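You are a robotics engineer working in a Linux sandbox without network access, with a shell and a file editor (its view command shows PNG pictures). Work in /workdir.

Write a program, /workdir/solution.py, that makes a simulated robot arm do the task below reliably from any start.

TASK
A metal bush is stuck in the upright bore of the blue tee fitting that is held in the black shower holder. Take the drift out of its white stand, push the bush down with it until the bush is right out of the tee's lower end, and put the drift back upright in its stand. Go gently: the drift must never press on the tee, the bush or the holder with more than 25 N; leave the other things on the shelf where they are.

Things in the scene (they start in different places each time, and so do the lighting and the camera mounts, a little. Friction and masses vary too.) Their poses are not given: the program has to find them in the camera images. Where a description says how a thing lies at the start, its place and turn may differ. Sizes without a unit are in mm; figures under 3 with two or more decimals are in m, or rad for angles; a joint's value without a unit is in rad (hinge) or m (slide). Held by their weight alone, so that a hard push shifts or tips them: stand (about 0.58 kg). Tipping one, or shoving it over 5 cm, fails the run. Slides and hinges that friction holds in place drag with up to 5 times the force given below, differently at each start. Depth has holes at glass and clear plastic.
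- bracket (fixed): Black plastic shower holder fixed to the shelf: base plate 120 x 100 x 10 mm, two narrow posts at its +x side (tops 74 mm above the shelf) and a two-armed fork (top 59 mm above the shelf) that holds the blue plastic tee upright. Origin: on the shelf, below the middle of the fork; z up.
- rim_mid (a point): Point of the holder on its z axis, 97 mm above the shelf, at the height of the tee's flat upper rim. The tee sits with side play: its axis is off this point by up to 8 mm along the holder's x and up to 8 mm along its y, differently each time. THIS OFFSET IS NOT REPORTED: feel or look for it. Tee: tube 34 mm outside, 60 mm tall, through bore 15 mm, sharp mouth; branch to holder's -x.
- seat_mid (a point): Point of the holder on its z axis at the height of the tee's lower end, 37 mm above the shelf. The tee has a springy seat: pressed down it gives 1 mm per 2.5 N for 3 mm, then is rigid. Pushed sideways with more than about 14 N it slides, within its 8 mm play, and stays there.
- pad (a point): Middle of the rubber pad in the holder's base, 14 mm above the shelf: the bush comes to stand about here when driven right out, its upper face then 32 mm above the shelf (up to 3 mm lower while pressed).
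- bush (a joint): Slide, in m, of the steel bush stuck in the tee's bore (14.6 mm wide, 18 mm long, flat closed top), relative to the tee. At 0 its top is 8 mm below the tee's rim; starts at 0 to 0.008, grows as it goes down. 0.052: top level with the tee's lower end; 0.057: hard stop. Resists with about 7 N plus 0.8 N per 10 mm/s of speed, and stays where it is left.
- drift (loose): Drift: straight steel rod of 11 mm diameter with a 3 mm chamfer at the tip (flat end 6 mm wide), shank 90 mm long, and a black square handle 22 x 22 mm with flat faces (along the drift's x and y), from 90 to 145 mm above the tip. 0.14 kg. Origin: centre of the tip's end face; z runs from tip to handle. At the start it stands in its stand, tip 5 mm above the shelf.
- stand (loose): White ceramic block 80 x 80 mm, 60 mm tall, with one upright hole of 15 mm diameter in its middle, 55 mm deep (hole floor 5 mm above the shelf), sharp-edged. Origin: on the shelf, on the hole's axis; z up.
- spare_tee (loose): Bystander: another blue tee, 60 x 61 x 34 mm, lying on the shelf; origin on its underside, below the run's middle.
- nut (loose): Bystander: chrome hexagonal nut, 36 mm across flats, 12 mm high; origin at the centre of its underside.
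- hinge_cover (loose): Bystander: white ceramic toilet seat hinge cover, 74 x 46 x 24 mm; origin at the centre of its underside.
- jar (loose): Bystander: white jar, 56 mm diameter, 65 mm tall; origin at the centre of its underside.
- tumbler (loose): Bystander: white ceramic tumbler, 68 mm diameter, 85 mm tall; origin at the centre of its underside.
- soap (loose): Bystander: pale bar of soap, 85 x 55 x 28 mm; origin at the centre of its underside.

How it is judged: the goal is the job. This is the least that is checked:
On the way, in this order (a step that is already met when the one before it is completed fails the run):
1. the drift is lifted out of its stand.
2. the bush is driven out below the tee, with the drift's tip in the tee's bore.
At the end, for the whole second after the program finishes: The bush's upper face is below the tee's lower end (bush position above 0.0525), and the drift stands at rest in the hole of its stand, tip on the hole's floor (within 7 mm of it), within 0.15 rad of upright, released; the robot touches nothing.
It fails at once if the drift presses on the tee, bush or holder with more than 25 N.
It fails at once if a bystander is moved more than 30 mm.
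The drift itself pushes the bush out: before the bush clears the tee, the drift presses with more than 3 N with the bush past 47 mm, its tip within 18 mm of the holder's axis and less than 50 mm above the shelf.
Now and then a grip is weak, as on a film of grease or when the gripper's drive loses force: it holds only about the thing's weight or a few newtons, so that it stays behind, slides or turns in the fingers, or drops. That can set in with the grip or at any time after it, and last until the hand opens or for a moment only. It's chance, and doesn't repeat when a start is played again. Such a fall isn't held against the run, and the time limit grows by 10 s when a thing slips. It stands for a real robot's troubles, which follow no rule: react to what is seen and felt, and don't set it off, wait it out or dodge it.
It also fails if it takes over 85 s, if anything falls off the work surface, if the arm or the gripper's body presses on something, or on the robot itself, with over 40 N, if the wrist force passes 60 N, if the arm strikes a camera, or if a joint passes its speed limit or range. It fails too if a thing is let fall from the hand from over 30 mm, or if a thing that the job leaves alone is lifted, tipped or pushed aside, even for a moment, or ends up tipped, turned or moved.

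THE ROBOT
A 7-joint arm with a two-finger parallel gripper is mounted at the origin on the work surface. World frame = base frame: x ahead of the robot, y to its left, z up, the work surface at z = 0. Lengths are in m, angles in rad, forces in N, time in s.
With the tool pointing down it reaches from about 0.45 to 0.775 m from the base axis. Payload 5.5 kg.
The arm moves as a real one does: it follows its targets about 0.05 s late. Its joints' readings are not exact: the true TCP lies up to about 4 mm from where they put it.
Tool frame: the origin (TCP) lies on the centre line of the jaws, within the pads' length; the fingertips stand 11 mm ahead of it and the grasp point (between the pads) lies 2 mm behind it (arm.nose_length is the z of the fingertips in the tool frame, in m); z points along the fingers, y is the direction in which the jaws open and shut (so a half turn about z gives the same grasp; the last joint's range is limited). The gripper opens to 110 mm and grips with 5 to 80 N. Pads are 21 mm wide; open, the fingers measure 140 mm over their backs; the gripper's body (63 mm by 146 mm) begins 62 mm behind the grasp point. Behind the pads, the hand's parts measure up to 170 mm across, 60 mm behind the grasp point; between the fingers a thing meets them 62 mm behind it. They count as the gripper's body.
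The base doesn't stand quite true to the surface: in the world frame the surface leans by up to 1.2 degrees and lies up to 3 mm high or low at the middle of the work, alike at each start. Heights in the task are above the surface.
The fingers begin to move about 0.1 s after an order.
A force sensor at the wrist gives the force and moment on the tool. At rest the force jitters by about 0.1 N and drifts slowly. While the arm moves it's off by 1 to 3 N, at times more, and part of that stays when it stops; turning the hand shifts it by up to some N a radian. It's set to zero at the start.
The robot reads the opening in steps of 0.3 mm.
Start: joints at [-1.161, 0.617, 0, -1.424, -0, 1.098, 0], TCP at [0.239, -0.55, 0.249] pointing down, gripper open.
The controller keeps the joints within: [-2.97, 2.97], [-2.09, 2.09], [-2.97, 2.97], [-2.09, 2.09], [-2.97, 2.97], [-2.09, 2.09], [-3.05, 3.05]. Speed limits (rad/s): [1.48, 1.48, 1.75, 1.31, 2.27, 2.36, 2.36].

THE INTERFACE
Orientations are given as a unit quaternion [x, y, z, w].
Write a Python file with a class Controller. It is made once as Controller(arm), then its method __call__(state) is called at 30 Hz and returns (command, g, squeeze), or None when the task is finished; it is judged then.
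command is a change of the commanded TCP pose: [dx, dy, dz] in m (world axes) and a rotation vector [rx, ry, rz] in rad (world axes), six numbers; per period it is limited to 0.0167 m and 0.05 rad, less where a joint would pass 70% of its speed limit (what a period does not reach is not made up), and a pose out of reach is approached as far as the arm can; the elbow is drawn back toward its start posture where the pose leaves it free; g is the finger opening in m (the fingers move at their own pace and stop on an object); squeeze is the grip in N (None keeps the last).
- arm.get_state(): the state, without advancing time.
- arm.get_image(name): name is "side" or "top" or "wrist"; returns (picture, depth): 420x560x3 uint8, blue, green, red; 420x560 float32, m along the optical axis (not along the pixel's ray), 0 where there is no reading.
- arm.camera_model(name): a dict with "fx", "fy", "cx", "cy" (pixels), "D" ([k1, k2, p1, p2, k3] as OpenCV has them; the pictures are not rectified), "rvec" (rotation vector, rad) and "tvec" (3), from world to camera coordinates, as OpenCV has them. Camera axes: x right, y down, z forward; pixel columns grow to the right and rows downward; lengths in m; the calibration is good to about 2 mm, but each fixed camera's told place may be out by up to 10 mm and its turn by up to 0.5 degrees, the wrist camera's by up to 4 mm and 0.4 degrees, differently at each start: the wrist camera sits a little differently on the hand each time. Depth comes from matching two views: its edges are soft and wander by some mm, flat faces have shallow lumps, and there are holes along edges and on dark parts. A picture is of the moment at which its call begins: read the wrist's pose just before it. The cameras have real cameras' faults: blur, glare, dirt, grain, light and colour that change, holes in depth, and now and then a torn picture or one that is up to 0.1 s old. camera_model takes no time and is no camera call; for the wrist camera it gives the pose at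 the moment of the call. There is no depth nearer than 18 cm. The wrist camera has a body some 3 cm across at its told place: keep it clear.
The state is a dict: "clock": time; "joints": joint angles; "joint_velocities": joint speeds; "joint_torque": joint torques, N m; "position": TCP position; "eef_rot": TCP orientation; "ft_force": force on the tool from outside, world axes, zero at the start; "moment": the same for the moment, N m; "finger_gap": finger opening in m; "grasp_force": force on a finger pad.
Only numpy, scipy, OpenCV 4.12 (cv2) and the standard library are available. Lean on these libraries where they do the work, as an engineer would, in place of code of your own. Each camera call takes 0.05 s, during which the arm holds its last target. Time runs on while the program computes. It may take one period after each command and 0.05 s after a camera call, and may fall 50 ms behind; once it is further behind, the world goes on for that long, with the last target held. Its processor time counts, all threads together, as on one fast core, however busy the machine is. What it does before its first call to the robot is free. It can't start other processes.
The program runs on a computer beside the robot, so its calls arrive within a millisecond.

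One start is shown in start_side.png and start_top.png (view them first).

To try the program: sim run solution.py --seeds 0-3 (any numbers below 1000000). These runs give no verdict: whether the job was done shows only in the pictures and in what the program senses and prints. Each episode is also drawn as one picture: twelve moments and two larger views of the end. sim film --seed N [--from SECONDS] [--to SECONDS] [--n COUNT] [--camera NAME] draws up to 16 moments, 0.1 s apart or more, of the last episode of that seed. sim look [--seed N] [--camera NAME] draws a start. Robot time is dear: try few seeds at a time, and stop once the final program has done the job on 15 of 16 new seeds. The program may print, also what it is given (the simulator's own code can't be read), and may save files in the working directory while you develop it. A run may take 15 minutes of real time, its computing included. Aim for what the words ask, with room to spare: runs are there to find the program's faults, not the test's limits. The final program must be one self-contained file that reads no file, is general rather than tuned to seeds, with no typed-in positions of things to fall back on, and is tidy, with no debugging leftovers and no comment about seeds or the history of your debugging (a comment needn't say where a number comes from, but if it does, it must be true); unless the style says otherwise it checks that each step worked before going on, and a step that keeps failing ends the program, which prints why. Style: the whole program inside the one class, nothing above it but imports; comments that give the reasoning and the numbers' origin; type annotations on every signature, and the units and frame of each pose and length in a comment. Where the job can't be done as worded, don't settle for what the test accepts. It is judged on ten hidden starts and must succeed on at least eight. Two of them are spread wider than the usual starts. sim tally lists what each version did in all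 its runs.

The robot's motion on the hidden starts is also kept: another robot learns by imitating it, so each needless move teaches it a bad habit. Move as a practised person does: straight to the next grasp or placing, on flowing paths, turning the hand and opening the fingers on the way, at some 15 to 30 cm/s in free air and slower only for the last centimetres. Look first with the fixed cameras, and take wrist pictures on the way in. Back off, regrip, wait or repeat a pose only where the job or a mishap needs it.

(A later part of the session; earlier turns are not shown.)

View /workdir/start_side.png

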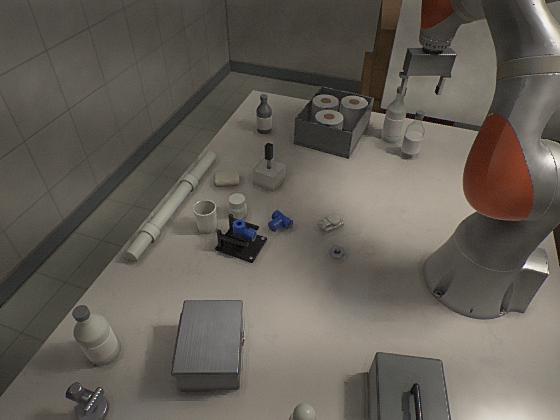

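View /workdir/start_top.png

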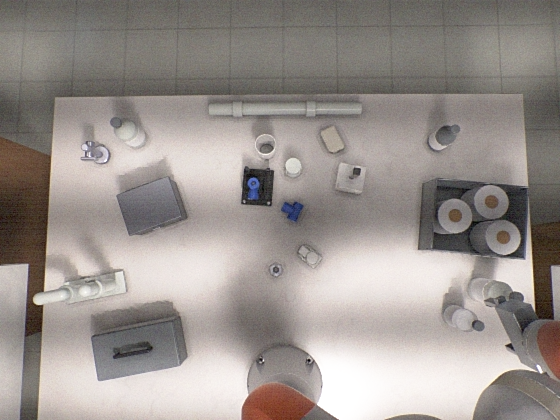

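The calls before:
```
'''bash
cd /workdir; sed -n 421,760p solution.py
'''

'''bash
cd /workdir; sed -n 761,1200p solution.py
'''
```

```text
            drift, obstacles = yield from self._search_shelf()
            everything = np.vstack([obstacles, self.clutter])
            grip, attitude = self._side_grip(drift, self.LYING_HOLD, np.pi / 4)
            across = drift.axis @ self._laid_at(grip).axis > np.cos(0.3)
            if across and 0.45 < np.hypot(*grip[:2]) < 0.70 and self._count_in_hand(everything, grip, attitude) < 3:
                yield from self._lift_lying(drift, grip, attitude)
                yield from self._move(*self._upright_at(grip + self.CARRY_HEIGHT * self.up), 0.02)
                # Swinging round with the base keeps the wrist in the same posture.
                attitude = self._facing(self.hole) * self._facing(self.target).inv() * self.attitude
                over = self.hole + (self.CARRY_HEIGHT - self.STAND_HEIGHT) * self.up
                yield from self._move(over - attitude.apply(self.held.tip), attitude, 0.02)
                return
            laid = self._plan_lay(everything)
            yield from self._lift_lying(*self._plan_pick(drift, obstacles))
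            attitude = laid.turn * self.held.turn.inv()
            place = laid.tip - attitude.apply(self.held.tip)
            if self._angle_to(attitude) > 2.0:  # go by the last joint's mid range, not past its end
                yield from self._move(self.target, self._facing(self.target) * self.IN_LINE, 0.07)
            yield from self._move(place + 0.16 * self.up, attitude, 0.004)
            yield from self._move(place + 0.014 * self.up, attitude, 0.004, 0.15)
            yield from self._touch_down(place - 0.008 * self.up, attitude)
            self.last_tip = laid.at(self.HOLD)
            yield from self._let_go(self.NARROW_GAP)
        raise self.Failure("the fallen drift cannot be laid where the hand can stand it up")

    def _lift_lying(self, drift: Pose, grip: np.ndarray, attitude: Rotation) -> Steps:
        """Grips the fallen `drift` (world) at a TCP pose (m, world) and lifts it above all other things."""
        back = attitude.apply([0.0, 0.0, -1.0])
        self.gap = self.NARROW_GAP
        yield from self._move(grip + 0.15 * back, attitude, 0.004)
        yield from self._move(grip + 0.022 * back, attitude, 0.006, 0.12, back)
        if (yield from self._touch_down(grip, attitude)) > 0.007:
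            raise self.Failure("something is in the way of the fallen drift's handle")
        grip = self.target.copy()
        yield from self._close(grip, attitude)
        self.held = self._to_tool(drift, grip, attitude)
        self.held.tip[1] -= self.held.at(self._hold())[1]  # the fingers centre it
        yield from self._move(grip + 0.16 * self.up, attitude, 0.02, 0.15)

    def _search_shelf(self) -> Steps:
        """Looks round where the drift was lost; returns its world pose and the points (m) of all else in view."""
        self.gap = self.OPEN_GAP
        # From 30 cm up a picture takes in all it can have reached; the later views see past the hand.
        for shift in ([0.0, 0.0, 0.0], [-0.15, 0.0, 0.0], [0.0, 0.15, 0.0], [0.0, -0.15, 0.0]):
            yield from self._move(*self._viewpoint(self.last_tip + self._facing(self.last_tip).apply(shift), 0.30), 0.002)
            drift = self._find_lying(self._look("wrist"))
            if drift is None:
                continue
            # A closer look confirms it, and that it has come to rest.
            position, attitude = self._viewpoint(drift.at(self.SHANK_LENGTH), 0.20)
            yield from self._move(position, attitude, 0.001)
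            for _ in range(self.TRIES):
                view = self._look("wrist")
                found = self._find_lying(view)
                if found is not None and np.linalg.norm(found.at(self.HOLD) - drift.at(self.HOLD)) < 0.004:
                    points = view.cloud[::2, ::2][self._height(view.cloud[::2, ::2]) > 0.007]
                    x, y, z = found.turn.inv().apply(points - found.at(self.DRIFT_LENGTH / 2)).T
                    return found, points[(np.hypot(x, y) > 0.020) | (abs(z) > self.DRIFT_LENGTH / 2 + 0.008)]
                drift = found or drift
                yield self._steer(position, attitude, 0.05)
        raise self.Failure("the fallen drift is nowhere to be seen")

    def _viewpoint(self, point: np.ndarray, height: float) -> tuple[np.ndarray, Rotation]:
        """TCP pose (m, world) `height` m above the shelf that shows the shelf at `point` (m) clear of the fingers."""
        radius = np.hypot(*point[:2])
        wanted = radius - 0.04  # the camera is on the hand's outer side
        reach = np.clip(wanted, self.INNER_REACH, 0.70)
        position = point * reach / radius
        position += (height - self._height(position)) * self.up
        tilt = Rotation.from_euler("y", np.clip(np.arctan2(reach - wanted, height), 0.0, 0.6))
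        return position, self._facing(point) * tilt * self.IN_LINE

    def _plan_pick(self, drift: Pose, obstacles: np.ndarray) -> tuple[Pose, np.ndarray, Rotation]:
        """A grip from above on a fallen `drift` (world), within reach and clear of `obstacles` (m).

        Returns the drift as the pads will roll it, and the TCP pose (m, world).
        """
        best, least = None, 15.0  # cost in points hit; a few are only soft edges in the depth
        holds, leans = (self.LYING_HOLD, 0.103, 0.130), np.linspace(-0.6, 0.6, 7)
        for hold, lean, roll, twist in product(holds, leans, (0.0, 0.18, -0.18), (0.0, np.pi)):
            rolled = self.Pose(drift.tip, drift.turn * Rotation.from_euler("z", roll))
            grip, attitude = self._side_grip(rolled, hold, lean)
            attitude = attitude * Rotation.from_euler("z", twist)
            back = attitude.apply([0.0, 0.0, -1.0])
            tilt = np.arccos(min(back @ self.up, 1.0))
            turn = (attitude * (self._facing(grip) * self.IN_LINE).inv()).magnitude()
            wrist = np.hypot(*(grip + self.WRIST_SETBACK * back)[:2])
            if tilt < 0.7 and turn < 1.9 and self.WRIST_RANGE[0] < wrist < self.WRIST_RANGE[1]:
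                cost = self._count_in_hand(obstacles, grip, attitude) + 4 * tilt + 2 * abs(lean) + 15 * abs(roll) + turn
                if cost < least:
                    best, least = (rolled, grip, attitude), cost
        if best is None:
            raise self.Failure("the fallen drift lies where the hand cannot get at it")
        return best

    def _plan_lay(self, obstacles: np.ndarray) -> Pose:
        """The nearest world pose in which to lay the drift with room for the hand among `obstacles` (m)."""
        spots = [radius * np.array([np.cos(bearing), np.sin(bearing), 0.0])
                 for radius, bearing in product(np.arange(0.46, 0.69, 0.02), np.arange(-0.9, 0.91, 0.05))]
        for spot in sorted(spots, key=lambda spot: np.linalg.norm(spot - self.target)):
            drift = self._laid_at(spot)
            near = obstacles[np.hypot(*(obstacles - spot)[:, :2].T) < 0.35]
            _, y, z = drift.turn.inv().apply(near - drift.at(self.DRIFT_LENGTH / 2)).T
            # 15 mm and more of margin, for the error in the fixed camera's place.
            if np.sum((abs(y) < 0.050) & (abs(z) < self.DRIFT_LENGTH / 2 + 0.020)) < 2 and all(
                    self._count_in_hand(near, *self._side_grip(drift, self.LYING_HOLD, lean), 0.015) < 2
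                    for lean in (0.0, np.pi / 4)):
                return drift
        raise self.Failure("there is no clear spot on which to turn the fallen drift")

    def _laid_at(self, spot: np.ndarray) -> Pose:
        """World pose of a drift lying x up with its handle at `spot` (m), across the line from the base.

        The tip points the way that later has the hand lean from the stand toward the middle of the shelf.
        """
        axis = np.copysign(1.0, self.hole[1]) * self._facing(spot).apply([0.0, 1.0, 0.0])
        turn = Rotation.from_matrix(np.c_[self.up, np.cross(axis, self.up), axis])
        return self.Pose(spot + (self.HANDLE_HALF - self._height(spot)) * self.up - self.LYING_HOLD * axis, turn)

    def _side_grip(self, drift: Pose, hold: float, lean: float) -> tuple[np.ndarray, Rotation]:
        """TCP pose (m, world) `hold` m from the tip of a drift that lies x up, leaning back by `lean` (rad).

        The camera is on the tip's side. The TCP is 8 mm above the axis, so the pads' corners clear the shelf.
        """
        grip = drift.at(hold) + drift.turn.apply([0.008, 0.0, 0.0])
        return grip, drift.turn * Rotation.from_euler("y", -np.pi / 2 - lean)

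    def _count_in_hand(self, points: np.ndarray, tcp: np.ndarray, attitude: Rotation, margin: float = 0.003) -> int:
        """How many world points (m) the hand, opened narrowly, sweeps within `margin` (m) on its way to a pose."""
        x, y, z = attitude.inv().apply(points - tcp).T
        fingers = (abs(x) < self.PAD_HALF + margin) & (abs(y) < self.NARROW_GAP / 2 + 0.015 + margin) & (z < 0.011)
        body = (abs(x) < 0.032 + margin) & (abs(y) < 0.085 + margin) & (z < -0.060 + margin)
        wrist = (np.hypot(x, y) < 0.090 + margin) & (z < -0.110 + margin)  # takes in the camera
        return int(np.sum(fingers | body | wrist))

    def _touch_down(self, position: np.ndarray, attitude: Rotation) -> Steps:
        """Creeps to the TCP `position` (m), stopping at a touch; returns the distance (m) that was left."""
        for _ in range(5):  # the force reading settles
            yield self._steer(position, attitude, self.ENTRY_SPEED)
        self.tare = np.median(list(self.loads)[-3:], axis=0)
        for _ in self._within(4.0, "the hand cannot get down to the shelf"):
            left = float(np.linalg.norm(position - self.target))
            if left < 0.001 or self._push() > 4.0:
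                break
            yield self._steer(position, attitude, self.ENTRY_SPEED if left > 0.012 else 0.008)
        yield self._recoil(0.0)
        return left

    # ---------------------------------------------------------------- motion

    def _within(self, seconds: float, complaint: str) -> Generator[None, None, None]:
        """Loop counter for a step that must be over in `seconds`."""
        end = self.state["clock"] + seconds
        while self.state["clock"] < end:
            yield
        raise self.Failure(complaint)

    def _home_in(self, name: str, hover: Callable[[], tuple[np.ndarray, Rotation]],
                 sight: Callable[[View], Optional[np.ndarray]], marks: list[float], tolerance: float) -> Steps:
        """Flies to the TCP pose `hover()`, taking a wrist picture at each distance in `marks` (m).

        A picture may be torn or old, so `sight` must return the same world point (m) twice, within
        `tolerance` (m), before the hand may go down.
        """
        seen: list[np.ndarray] = []
        shots, since = 0, 3
        for _ in self._within(12.0, f"the hand cannot get above {name}"):
            position, attitude = hover()
            yield self._steer(position, attitude, self.CRUISE)
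            since += 1
            away = position - self.target
            near = np.linalg.norm(self._flat(away)) < marks[min(shots, len(marks) - 1)]
            if not near or away @ self.up > 0.020 or since < 3:
                continue
            found = sight(self._look("wrist"))
            shots, since = shots + 1, 0
            if found is not None:
                if shots >= len(marks) and any(np.linalg.norm(found - other) < tolerance for other in seen):
                    return
                seen.append(found)
            if shots > 12:
                raise self.Failure(f"the wrist camera cannot make out {name}")

    def _move(self, position: np.ndarray, attitude: Rotation, tolerance: float, speed: float = CRUISE,
              axis: Optional[np.ndarray] = None) -> Steps:
        """Moves the TCP to within `tolerance` (m) of `position` (m), turning it to `attitude`."""
        for _ in self._within(10.0, "the arm cannot reach its goal"):
            if np.linalg.norm(position - self.target) < tolerance and self._angle_to(attitude) < 10 * tolerance:
                return
            if self.gap == 0.0:
                self._check_grip()
            yield self._steer(position, attitude, speed, axis)

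    def _steer(self, position: np.ndarray, attitude: Rotation, speed: float, axis: Optional[np.ndarray] = None) -> Command:
        """One period toward a TCP pose (m, world), at up to `speed` (m/s).

        Travel along `axis` (default: up) and across it brake separately, which rounds the corners.
        """
        axis = self.up if axis is None else axis
        away = position - self.target
        along = (away @ axis) * axis
        across = away - along
        distance = np.linalg.norm(across)
        if distance > 0.10:  # bend a long path round the base instead of cutting inside the arm's reach
            ahead = self.target + across * 0.10 / distance
            least = min(self.INNER_REACH, np.hypot(*position[:2]))
            ahead[:2] *= max(1.0, least / np.hypot(*ahead[:2]))
            across = self._unit(ahead - self.target) * distance
        wish = sum(self._unit(part) * min(speed, self._braking(np.linalg.norm(part))) for part in (along, across))
        return self._command(self._limit(wish, speed), attitude, distance / speed)

    def _feed(self, mouth: np.ndarray, speed: float, yielding: bool) -> Command:
        """One period of lowering the upright drift at `speed` (m/s) on the axis through `mouth` (m).

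        When `yielding`, `mouth` is shifted in place the way the wall pushes, so the shank runs free.
        """
        self._check_grip()
        if yielding:
            # The moment shows a side load far more cleanly than the force does while the arm moves.
            lever = self.attitude.apply(self.held.tip + [0.0, 0.0, self.SENSOR_SETBACK])
            force, moment = np.split(self.loads[-1] - self.tare, 2)
            moment = moment - np.cross(lever, (force @ self.up) * self.up)
            side = np.cross(moment, self.up) / (lever @ self.up)
            # 2 mm/s per N above 0.4 N: stable against the few N/mm with which the grip resists.
            mouth += self._limit(0.002 * (side - self._limit(side, 0.4)), 0.010) * self.PERIOD
        position, attitude = self._upright_at(mouth)
        across = self._flat(position - self.target)
        wish = self._unit(across) * self._braking(np.linalg.norm(across)) - speed * self.up
        return self._command(wish, attitude, 0.0)

    def _recoil(self, length: float) -> Command:
        """Stops at once and draws back by `length` (m) beyond what the arm still had to catch up."""
        step = length * self.up - self.velocity * self.LAG
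        self.target = self.target + step
        self.velocity, self.spin = np.zeros(3), np.zeros(3)
        return np.r_[step, self.spin], self.gap, self.squeeze

    def _command(self, wish: np.ndarray, attitude: Rotation, time_left: float) -> Command:
        """Ramps to the velocity `wish` (m/s) and spreads the turn to `attitude` over `time_left` (s)."""
        # The arm drops what it cannot reach in a period, so the record of its target follows the readings.
        self.target = self.target + 0.1 * (self.state["position"] + self.LAG * self.velocity - self.target)
        actual = Rotation.from_rotvec(self.LAG * self.spin) * Rotation.from_quat(self.state["eef_rot"])
        self.attitude = Rotation.from_rotvec(0.1 * (actual * self.attitude.inv()).as_rotvec()) * self.attitude

        turn = (attitude * self.attitude.inv()).as_rotvec()
        spin = self._limit(turn / max(time_left, 0.17), self.TURN_RATE)
        self.spin = self.spin + self._limit(spin - self.spin, 6.0 * self.PERIOD)
        self.velocity = self.velocity + self._limit(wish - self.velocity, self.ACCEL * self.PERIOD)
        self.target = self.target + self.velocity * self.PERIOD
        self.attitude = Rotation.from_rotvec(self.spin * self.PERIOD) * self.attitude
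        return np.r_[self.velocity, self.spin] * self.PERIOD, self.gap, self.squeeze

    def _braking(self, distance: float) -> float:
        """Speed (m/s) from which the hand glides to rest in `distance` (m)."""
        return min(np.sqrt(self.ACCEL * distance), 7.0 * distance)

    # ---------------------------------------------------------------- touch and geometry

    def _push(self) -> float:
        """Force (N) with which the drift presses down."""
        return float((self.loads[-1] - self.tare)[:3] @ self.up)

    def _tip(self) -> np.ndarray:
        """The held drift's tip (m, world) at the commanded pose."""
        return self.target + self.attitude.apply(self.held.tip)

    def _hold(self) -> float:
        """Distance (m) along the held drift from its tip to the TCP."""
        return float(-self.held.tip @ self.held.axis)

    def _depth(self, mouth: np.ndarray) -> float:
        """How far (m) the held drift's tip is below `mouth` (m, world)."""
        return float((mouth - self._tip()) @ self.up)

    def _height(self, points: np.ndarray) -> np.ndarray:
        """Heights (m) of world points above the shelf."""
        return points @ self.up - self.shelf

    def _flat(self, vectors: np.ndarray) -> np.ndarray:
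        """The part of world vectors that is parallel to the shelf."""
        return vectors - (vectors @ self.up)[..., None] * self.up

    def _level(self) -> Rotation:
        """The world's axes tilted so that z is the shelf's normal."""
        return self._swing(np.array([0.0, 0.0, 1.0]), self.up)

    def _angle_to(self, attitude: Rotation) -> float:
        return float((attitude * self.attitude.inv()).magnitude())

    def _upright_at(self, tip: np.ndarray) -> tuple[np.ndarray, Rotation]:
        """The nearest TCP pose (m, world) that stands the held drift upright with its tip at `tip` (m)."""
        attitude = self._swing(self.attitude.apply(self.held.axis), self.up) * self.attitude
        attitude = self._reachable(attitude, tip, self.held.tip)
        return tip - attitude.apply(self.held.tip), attitude

    def _reachable(self, attitude: Rotation, pivot: np.ndarray, offset: np.ndarray) -> Rotation:
        """`attitude`, tilted about `pivot` (m, world; at `offset` in the tool frame) if the wrist is out of range."""
        lever = attitude.apply([0.0, 0.0, -self.WRIST_SETBACK] - offset)
        radius = np.hypot(*(pivot + lever)[:2])
        tilt = (np.clip(radius, *self.WRIST_RANGE) - radius) / lever[2]
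        return Rotation.from_rotvec(self._facing(pivot).apply([0.0, tilt, 0.0])) * attitude

    def _facing(self, point: np.ndarray) -> Rotation:
        """Axes with z up and x away from the base at `point` (m): the last joint is in mid range there."""
        return self._level() * Rotation.from_euler("z", np.arctan2(point[1], point[0]))

    def _pointing_down(self) -> Rotation:
        """The nearest tool orientation with the fingers square to the shelf."""
        return self._swing(self.attitude.apply([0.0, 0.0, -1.0]), self.up) * self.attitude

    def _floor(self, seat: np.ndarray) -> float:
        """Depth (m) at which the tip rests in the hole at `seat` (m, world), in the tee with the bush unloaded."""
        if seat is self.hole:
            return self.STAND_DEPTH
        return self.STOP_DEPTH - 0.003 if self.driven else 0.012

    def _standing_in(self, seat: np.ndarray) -> Pose:
        """World pose of an upright drift in the hole at `seat` (m), turned to spare the last joint a move."""
        twist = (self._facing(self.target).inv() * self._pointing_down() * self.IN_LINE).as_rotvec()[2]
        # 1 rad, an eighth of a turn to meet the faces and the swing to the other hole stay within its range.
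        turn = self._facing(seat) * Rotation.from_euler("z", np.clip(twist, -1.0, 1.0))
        return self.Pose(seat - self._floor(seat) * self.up, turn)

    def _to_tool(self, drift: Pose, tcp: np.ndarray, hand: Rotation) -> Pose:
        return self.Pose(hand.inv().apply(drift.tip - tcp), hand.inv() * drift.turn)

    @staticmethod
    def _swing(start: np.ndarray, end: np.ndarray) -> Rotation:
        """The least rotation that takes one direction to another."""
        return Rotation.align_vectors(end, start)[0]

    @staticmethod
    def _unit(vectors: np.ndarray) -> np.ndarray:
        return vectors / (np.linalg.norm(vectors, axis=-1, keepdims=True) + 1e-12)

    @staticmethod
    def _limit(vector: np.ndarray, length: float) -> np.ndarray:
        return vector * min(1.0, length / (np.linalg.norm(vector) + 1e-12))

    # ---------------------------------------------------------------- vision
```

```text

    def _look(self, name: str) -> View:
        state, model = self.arm.get_state(), self.arm.camera_model(name)
        picture, depth = self.arm.get_image(name)
        focal, centre = np.array([model["fx"], model["fy"]]), np.array([model["cx"], model["cy"]])
        if name not in self.rays:
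            matrix = np.array([[focal[0], 0, centre[0]], [0, focal[1], centre[1]], [0, 0, 1]])
            pixels = np.dstack(np.indices(depth.shape, np.float32)[::-1])
            rays = cv2.undistortPoints(pixels.reshape(-1, 1, 2), matrix, model["D"]).reshape(pixels.shape)
            self.rays[name] = np.dstack([rays, np.ones_like(depth)])
        hand = Rotation.from_quat(state["eef_rot"])
        axes = Rotation.from_rotvec(model["rvec"]).as_matrix()
        eye = -axes.T @ model["tvec"] + (hand.apply(self.mount_error) if name == "wrist" else 0.0)
        local = self.rays[name] * np.where(depth > 0, depth, np.nan)[..., None]
        cloud = cv2.transform(local, np.c_[axes.T, eye])
        # The shelf fills most of the picture's middle; dividing by its colour removes the light's.
        white = np.percentile(picture[100:280:4, 140:420:4].reshape(-1, 3), 70, axis=0) + 1.0
        colour = cv2.GaussianBlur(picture.astype(np.float32), (0, 0), 0.7)
        grey = cv2.transform(colour, np.ones((1, 3)) / white.sum())
        blue = cv2.transform(colour, np.array([[1.0, 0.0, -1.0]]) / white)
        return self.View(focal, centre, axes, eye, grey, blue, depth, cloud, np.array(state["position"]), hand)

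    def _survey(self) -> None:
        """Finds the shelf, the stand and the tee, to a centimetre or two, with the fixed cameras."""
        for _ in range(self.TRIES):
            views = [self._look("top"), self._look("side")]
            planes = [self._fit_shelf(view) for view in views]
            slope = np.mean(planes, axis=0)
            self.up = self._unit(np.r_[-slope[:2], 1.0])
            self.shelf = slope[2] * self.up[2]
            top = bore = None
            for view, plane in zip(views, planes):
                # Each camera's own plane takes its error of height out.
                height = view.cloud @ np.r_[-plane[:2], 1.0] - plane[2]
                height[~self._in_reach(view.cloud)] = np.nan
                top = self._spot_handle(view, height) if top is None else top
                bore = self._spot_tee(view, height) if bore is None else bore
            if top is not None and bore is not None:
                self.bore = bore + (self.RIM_HEIGHT - self._height(bore)) * self.up
                points = views[0].cloud[::2, ::2].reshape(-1, 3)
                rise = points @ np.r_[-planes[0][:2], 1.0] - planes[0][2]
                self.clutter = points[(rise > 0.009) & (rise < 0.30)]  # above the noise, below the arm
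                self.hole = top + (self.STAND_HEIGHT - self._height(top)) * self.up
                return
        raise self.Failure("the fixed cameras do not show both the drift in its stand and the tee")

    @staticmethod
    def _in_reach(points: np.ndarray) -> np.ndarray:
        """Which world points (m) lie ahead of the robot, within its reach and a margin."""
        radius = np.hypot(points[..., 0], points[..., 1])
        return (points[..., 0] > 0.0) & (radius > 0.30) & (radius < 0.85)

    def _fit_shelf(self, view: View) -> np.ndarray:
        """(a, b, c) of the shelf's plane z = a x + b y + c (m, world) as one camera sees it."""
        points = view.cloud[::3, ::3][self._in_reach(view.cloud[::3, ::3])]
        design = np.c_[points[:, :2], np.ones(len(points))]
        plane = np.zeros(3)
        for band in (0.030, 0.012, 0.006, 0.005):  # narrows to twice the depth's noise
            on = np.abs(design @ plane - points[:, 2]) < band
            plane = np.linalg.lstsq(design[on], points[on, 2], rcond=None)[0]
        return plane

    def _spot_handle(self, view: View, height: np.ndarray) -> Optional[np.ndarray]:
        """A point (m, world) on a small thing as tall as the standing drift, with the stand's top round it."""
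        count, labels, stats, _ = cv2.connectedComponentsWithStats((height > 0.120).astype(np.uint8))
        deck = view.cloud[np.abs(height - self.STAND_HEIGHT) < 0.006]
        best, best_support = None, 100  # px; the stand's top covers about 700
        for label in range(1, count):
            if not 10 < stats[label, cv2.CC_STAT_AREA] < 250:
                continue
            blob = labels == label
            point = np.median(view.cloud[blob], axis=0).astype(float)
            support = np.sum(np.linalg.norm(deck[:, :2] - point[:2], axis=1) < 0.045)
            if 0.135 < np.percentile(height[blob], 90) < 0.165 and support > best_support:
                best, best_support = point, support
        return best

    def _spot_tee(self, view: View, height: np.ndarray) -> Optional[np.ndarray]:
        """A point (m, world) on the bluest small patch at the rim's height; the spare tee lies far lower."""
        level = np.abs(height - self.RIM_HEIGHT) < 0.010
        weight = np.where(level, np.maximum(view.blue, 0.0) / (view.grey + 0.2), 0.0)
        # The rim is 11 px wide in the fixed cameras; a wider face or a long edge is something else.
        patch = cv2.blur(weight, (11, 11)) * (cv2.blur(level.astype(np.float32), (41, 41)) < 0.17)
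        row, column = np.unravel_index(patch.argmax(), patch.shape)
        if patch[row, column] < 0.08:
            return None
        window = np.s_[max(row - 6, 0):row + 7, max(column - 6, 0):column + 7]
        return np.median(view.cloud[window][weight[window] > patch[row, column] / 2], axis=0).astype(float)

    def _maximise(self, score: Callable[[np.ndarray], np.ndarray], spread: list[float],
                  rounds: int = 8) -> tuple[np.ndarray, float]:
        """Cross-entropy search about zero for the best of `score`, which rates many rows of offsets at once."""
        scale = np.array(spread)
        mean, covariance = np.zeros(len(scale)), np.eye(len(scale))
        for _ in range(rounds):
            trials = self.rng.multivariate_normal(mean, covariance, 160, method="cholesky")
            trials[0] = mean
            # The slight pull to zero decides what the picture leaves open.
            rating = score(trials * scale) - 0.004 * np.sum(trials ** 2, axis=1)
            elite = trials[np.argsort(rating)[-16:]]
            mean, covariance = elite.mean(axis=0), np.cov(elite.T) + 0.15 * covariance
        return mean * scale, float(score(mean[None] * scale)[0])

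    def _calibrate_mount(self) -> None:
        """Finds the wrist camera's true place on the hand from the dark outlines of the open fingertips."""
        half, nose, pad = self.state["finger_gap"] / 2, self.arm.nose_length, self.PAD_HALF
        points, outward = [], []  # m, tool frame
        for side, share in product((1, -1), np.linspace(0.15, 0.85, 6)):
            points += [[-pad, side * (half + 0.015 * share), nose],
                       [pad * (2 * share - 1), side * half, nose],
                       [pad, side * half, nose - 0.022 * share]]
            outward += [[-1, 0, 0], [0, -side, 0], [0, -side, 0]]
        for _ in range(self.TRIES):
            view = self._look("wrist")

            def score(errors: np.ndarray) -> np.ndarray:
                world = view.tcp + (np.array(points) - errors[:, None]) @ view.hand.as_matrix().T
                return view.contrast(view.grey, world, view.hand.apply(outward)).mean(axis=1)

            error, quality = self._maximise(score, [0.003] * 3)
            if quality > 0.12:
                self.mount_error = error
                return
        raise self.Failure("the wrist camera does not show the fingertips")

    def _find_bore(self, view: View, guess: np.ndarray) -> Optional[np.ndarray]:
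        """Middle (m, world) of the tee's mouth: a blue ring."""
        return self._find_mouth(view, guess, view.blue, [(self.HOLE_RADIUS, 1), (self.TEE_RADIUS, -1)])

    def _find_hole(self, view: View, guess: np.ndarray) -> Optional[np.ndarray]:
        """Middle (m, world) of the stand's mouth: a dark disc in the white top."""
        return self._find_mouth(view, guess, view.grey, [(self.HOLE_RADIUS, 1)])

    def _find_mouth(self, view: View, guess: np.ndarray, image: np.ndarray,
                    circles: list[tuple[float, int]]) -> Optional[np.ndarray]:
        """Fits level circles (radius in m; 1 if `image` rises outward, else -1) within 30 mm of `guess` (m)."""
        angles = np.linspace(0, 2 * np.pi, 20, endpoint=False)
        plane = self._level().as_matrix()[:, :2].T
        ring = np.c_[np.cos(angles), np.sin(angles)] @ plane
        points = np.vstack([radius * ring for radius, _ in circles])
        across = np.vstack([sign * ring for _, sign in circles])
        middle = guess

        def score(shifts: np.ndarray) -> np.ndarray:
            rise = view.contrast(image, (middle + shifts @ plane)[:, None] + points, across)
            return np.tanh(rise / 0.25).mean(axis=1)

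        grid = np.array(list(product(np.arange(-0.030, 0.031, 0.0015), repeat=2)))
        middle = guess + grid[score(grid).argmax()] @ plane
        # The depth of the flat face round the mouth says how far along the line of sight it lies.
        face = view.sample(view.cloud, middle + np.array([0.011, 0.013])[:, None, None] * ring, cv2.INTER_NEAREST)
        rise = (face - middle) @ self.up
        rise = rise[np.abs(rise) < 0.020]
        if len(rise) < 10:
            return None
        ray = middle - view.eye
        middle = middle + ray * np.median(rise) / (ray @ self.up)
        shift, quality = self._maximise(score, [0.001] * 2, 4)
        return middle + shift @ plane if quality > 0.2 else None

    def _find_stand(self, view: View) -> None:
        """Corrects the stand's mouth from the outline of its top, while the drift hides the hole itself."""
        offsets = view.cloud - self.hole.astype(np.float32)
        rise = offsets @ self.up.astype(np.float32)
        near = (np.hypot(offsets[..., 0], offsets[..., 1]) < 0.035) & (np.abs(rise) < 0.020)
        if near.sum() < 100:
            return
        level = np.median(rise[near])
        deck = cv2.morphologyEx((np.abs(rise - level) < 0.003).astype(np.uint8), cv2.MORPH_OPEN, np.ones((3, 3)))
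        labels = cv2.connectedComponents(deck)[1]
        label = np.bincount(labels[near], minlength=2)[1:].argmax() + 1
        plane = self._level().as_matrix()[:, :2]
        points = (offsets[labels == label] @ plane).astype(np.float32)
        middle, sides, _ = cv2.minAreaRect(points) if len(points) else ((0, 0), (0, 0), 0)
        if np.all(np.abs(np.array(sides) - self.STAND_WIDTH) < 0.005):
            self.hole += plane @ middle + level * self.up

    def _find_standing(self, view: View, guess: Pose, seat: np.ndarray) -> Optional[Pose]:
        """World pose of the drift in the hole at `seat` (m), near the world pose `guess` and turned like it."""
        if seat is self.hole:
            self._find_stand(view)
        offsets = view.cloud[::2, ::2].reshape(-1, 3) - guess.at(self.DRIFT_LENGTH)
        offsets = offsets[np.abs(offsets @ self.up) < 0.025]
        offsets = offsets[np.linalg.norm(offsets, axis=1) < 0.075]
        if len(offsets) < 20:
            return None
        rise = offsets @ self.up
        face = offsets[rise > np.percentile(rise, 80) - 0.003]
        top = guess.at(self.DRIFT_LENGTH) + self._flat(face.mean(axis=0)) + np.median(face @ self.up) * self.up
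        # A leaning drift touches the wall at its tip and at the mouth, so it crosses the axis midway.
        sunk = self.DRIFT_LENGTH - np.linalg.norm(top - seat)
        axis = self._unit(top - seat + sunk / 2 * self.up)
        drift = self.Pose(top - self.DRIFT_LENGTH * axis, self._swing(guess.axis, axis) * guess.turn)
        # The square repeats every quarter turn: scan that first, then refine.
        steps = (-0.002, 0.0, 0.002)
        grid = np.array(list(product(steps, steps, [0], [0], [0], np.linspace(-0.72, 0.72, 12))))
        image = self._silhouette(view, ~((view.cloud - seat) @ self.up > 0.012))

        def rate(tips: np.ndarray, frames: np.ndarray) -> np.ndarray:
            return self._rate_handle(view, image, tips, frames, False)

        drift, quality = self._fit(rate, drift, self.DRIFT_LENGTH, grid, [0.001, 0.001, 0.0, 0.006, 0.006, 0.12])
        return drift if quality > 0.3 else None

    def _find_lying(self, view: View) -> Optional[Pose]:
        """World pose of a fallen drift, flat or propped on something, with its x axis upward."""
        height = self._height(view.cloud)
        dark = cv2.erode(((view.grey < 0.75) & (view.blue < 0.2)).astype(np.uint8), np.ones((5, 5))) > 0
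        # One dark point per 6 mm cell may be on the handle's middle; try it with each heading and slope.
        points = view.cloud[dark & (height > 0.014) & (height < 0.12)].astype(float)
        points = points[np.linalg.norm(self._flat(points - self.last_tip), axis=1) < 0.30]
        points = points[np.unique(np.round(points[:, :2] / 0.006), axis=0, return_index=True)[1]]
        if len(points) == 0:
            return None
        middle = (self.SHANK_LENGTH + self.DRIFT_LENGTH) / 2
        centres = points - self.HANDLE_HALF * self.up
        tip_down = np.arcsin(np.clip((self._height(centres) - self.SHANK_RADIUS) / middle, 0.0, 1.0))
        slopes = np.c_[tip_down, np.tile([0.0, -0.25, -0.5, -0.75], (len(points), 1))]
        index, heading, slope = np.indices((len(points), 72, slopes.shape[1])).reshape(3, -1)
        angles = np.c_[heading * np.pi / 36, -np.pi / 2 + slopes[index, slope]]
        frames = (self._level() * Rotation.from_euler("ZY", angles)).as_matrix()
        tips = centres[index] - middle * frames[:, :, 2]
        image = self._silhouette(view, height < 0.008)

        def solid(tips: np.ndarray, frames: np.ndarray) -> np.ndarray:
            # Along the top of the drift the depth must be the drift's, and beside the shank it must not.
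            local = np.array([[self.HANDLE_HALF, 0, z] for z in (0.097, 0.110, 0.125, 0.138)]
                             + [[self.SHANK_RADIUS, y, z] for y in (0, 0.013, -0.013) for z in (0.01, 0.03, 0.05, 0.07)])
            probes = tips[:, None] + local @ frames.transpose(0, 2, 1)
            chunks = np.array_split(probes, len(probes) // 30000 + 1)  # cv2.remap's limit of rows
            match = np.vstack([view.agreement(chunk, 0.004) for chunk in chunks])
            return match[:, :8].mean(axis=1) - 0.8 * match[:, 8:].mean(axis=1)

        def rate(tips: np.ndarray, frames: np.ndarray) -> np.ndarray:
            shank = self._rate_shank(view, tips, frames, self.shelf * self.up - self.up)
            return (self._rate_handle(view, image, tips, frames, False) + shank + solid(tips, frames)) / 3

        likely = np.argsort(solid(tips, frames))[-2000:]
        likely = likely[np.argsort(rate(tips[likely], frames[likely]))[-3:]]
        grid = np.array(list(product([0], [0], np.linspace(-0.006, 0.006, 7), [0], [0], [0])))
        fits = [self._fit(rate, self.Pose(tips[i], Rotation.from_matrix(frames[i])), middle, grid,
                          [0.002, 0.002, 0.002, 0.04, 0.05, 0.0], 10) for i in likely]
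        drift, quality = max(fits, key=lambda fit: fit[1])
        return drift if quality > 0.6 else None

    def _track_held(self, view: View, mouth: np.ndarray) -> None:
        """Updates the drift's pose in the fingers; what has gone into the hole at `mouth` (m) is hidden.

        The camera looks almost along the drift and sees a slide poorly, so the pose is fitted with and
        without one, and a slide is believed only if it fits clearly better.
        """
        drift = self.Pose(view.tcp + view.hand.apply(self.held.tip), view.hand * self.held.turn)
        hold = self._hold()

        def rate(tips: np.ndarray, frames: np.ndarray) -> np.ndarray:
            handle = self._rate_handle(view, view.grey, tips, frames, True)
            return (handle + 2 * self._rate_shank(view, tips, frames, mouth)) / 3

        swings = np.linspace(-0.14, 0.14, 15)
        grid = np.array(list(product(np.linspace(-0.008, 0.008, 13), [0], [0], [0], swings, [0])))
        kept = self._fit(rate, drift, hold, grid, [0.0005, 0.0003, 0.0, 0.015, 0.010, 0.0], 5)
        slides = hold - np.arange(self.PALM_HOLD, self.DRIFT_LENGTH + 0.005, 0.003)  # from palm to fingertips
        grid = np.array(list(product([0], [0], slides, [0], swings, [0])))
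        slid = self._fit(rate, drift, hold, grid, [0.0005, 0.0003, 0.002, 0.015, 0.010, 0.0], 5)
        slide = (drift.tip - slid[0].tip) @ drift.axis
        believed = abs(slide) > (0.002 if self.shaken else self.SLIP) and slid[1] > kept[1] + 0.02
        drift, quality = slid if believed else kept
        if quality > 0.42:
            self.held = self._to_tool(drift, view.tcp, view.hand)

    def _fit(self, rate: Callable[[np.ndarray, np.ndarray], np.ndarray], drift: Pose, pivot: float,
             grid: np.ndarray, spread: list[float], rounds: int = 6) -> tuple[Pose, float]:
        """The pose near `drift` (world) that `rate` likes best: scans `grid`, then refines within `spread`.

        Both are a shift (m) and a rotation vector (rad) in the drift frame, about the point `pivot` m from the tip.
        """

        def vary(changes: np.ndarray) -> tuple[np.ndarray, np.ndarray]:
            frames = (drift.turn * Rotation.from_rotvec(changes[:, 3:])).as_matrix()
            return drift.at(pivot) + drift.turn.apply(changes[:, :3]) - pivot * frames[:, :, 2], frames

        start = grid[rate(*vary(grid)).argmax()]
        change, quality = self._maximise(lambda changes: rate(*vary(start + changes)), spread, rounds)
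        tips, frames = vary((start + change)[None])
        return self.Pose(tips[0], Rotation.from_matrix(frames[0])), quality

    @staticmethod
    def _silhouette(view: View, behind: np.ndarray) -> np.ndarray:
        """Brightness, raised at the pixels `behind`, so that the handle stands out on the black holder too."""
        return view.grey + 0.2 * cv2.GaussianBlur(behind.astype(np.float32), (0, 0), 1.0)

    def _rate_handle(self, view: View, image: np.ndarray, tips: np.ndarray, frames: np.ndarray,
                     gripped: bool) -> np.ndarray:
        """How well (up to 1) the dark handle's outline fits the picture, for many world poses of the drift."""
        # The handle is a smaller box grown by the rounding. Each of its edges joins two faces, and is
        # part of the outline when just one of them is turned to the camera.
        faces = np.r_[np.eye(3), -np.eye(3)]
        pairs = [(a, b) for i, a in enumerate(faces) for b in faces[:i] if a @ b == 0]
        if gripped:  # the fingers hide all but the edges across the lower end
            pairs = [(a, b) for a, b in pairs if (a + b)[2] < 0 and (a + b)[1] == 0]
        first, second = np.repeat(np.array(pairs), 4, axis=0).transpose(1, 0, 2)
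        shares = np.tile(np.linspace(-0.85, 0.85, 4), len(pairs))[:, None]
        half_length = (self.DRIFT_LENGTH - self.SHANK_LENGTH) / 2
        box = np.array([self.HANDLE_HALF, self.HANDLE_HALF, half_length]) - self.HANDLE_ROUNDING
        local = (first + second + shares * np.cross(first, second)) * box + [0, 0, self.SHANK_LENGTH + half_length]
        points, first, second = (part @ frames.transpose(0, 2, 1) for part in (local, first, second))
        points = points + tips[:, None]
        facing = [np.einsum("nmk,nmk->nm", normal, points - view.eye)[..., None] for normal in (first, second)]
        outward = self._unit(first * np.abs(facing[1]) + second * np.abs(facing[0]))
        outline = (facing[0] * facing[1] < 0)[..., 0]
        rise = view.contrast(image, points + self.HANDLE_ROUNDING * outward, outward)
        return np.sum(np.tanh(rise / 0.3) * outline, axis=1) / np.maximum(outline.sum(axis=1), 1)

    def _rate_shank(self, view: View, tips: np.ndarray, frames: np.ndarray, mouth: np.ndarray) -> np.ndarray:
        """The same for the shank's outline and depth, as far as it is above `mouth` (m, world)."""
        axes = frames[:, None, :, 2]
        sunk = np.maximum((mouth - tips) @ self.up, 0.0)
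        lengths = np.linspace(sunk + 0.008, np.maximum(sunk + 0.015, 0.060), 8, axis=1)
        points = tips[:, None] + lengths[..., None] * axes
        sideways = self._unit(np.cross(axes, points - view.eye))
        front = np.cross(axes, sideways)

        def edge(at: np.ndarray, across: np.ndarray) -> np.ndarray:
            # Bright steel can be lighter or darker than what lies behind it, or just less blue.
            change = np.hypot(view.contrast(view.grey, at, across), view.contrast(view.blue, at, across))
            return np.tanh(change / 0.2).mean(axis=1)

        rating = sum(edge(points + self.SHANK_RADIUS * out, out)
                     + view.agreement(points + self.SHANK_RADIUS * (0.9 * front + 0.44 * out), 0.005).mean(axis=1)
                     for out in (sideways, -sideways)) / 4
        # Seen from behind, the outline ends at the top of the 3 mm chamfer; from the side, at the flat end.
        ray = self._unit(tips[:, None] - view.eye)
        cosine = np.sum(ray * axes, axis=-1, keepdims=True)
        out = self._unit(cosine * ray - axes)
        reach = np.maximum(0.003 * abs(cosine), self.SHANK_RADIUS * abs(cosine) - 0.003 * np.sqrt(1 - cosine ** 2))
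        return np.where(sunk > 0, rating, 0.8 * rating + 0.2 * edge(tips[:, None] + reach * out, out))
```

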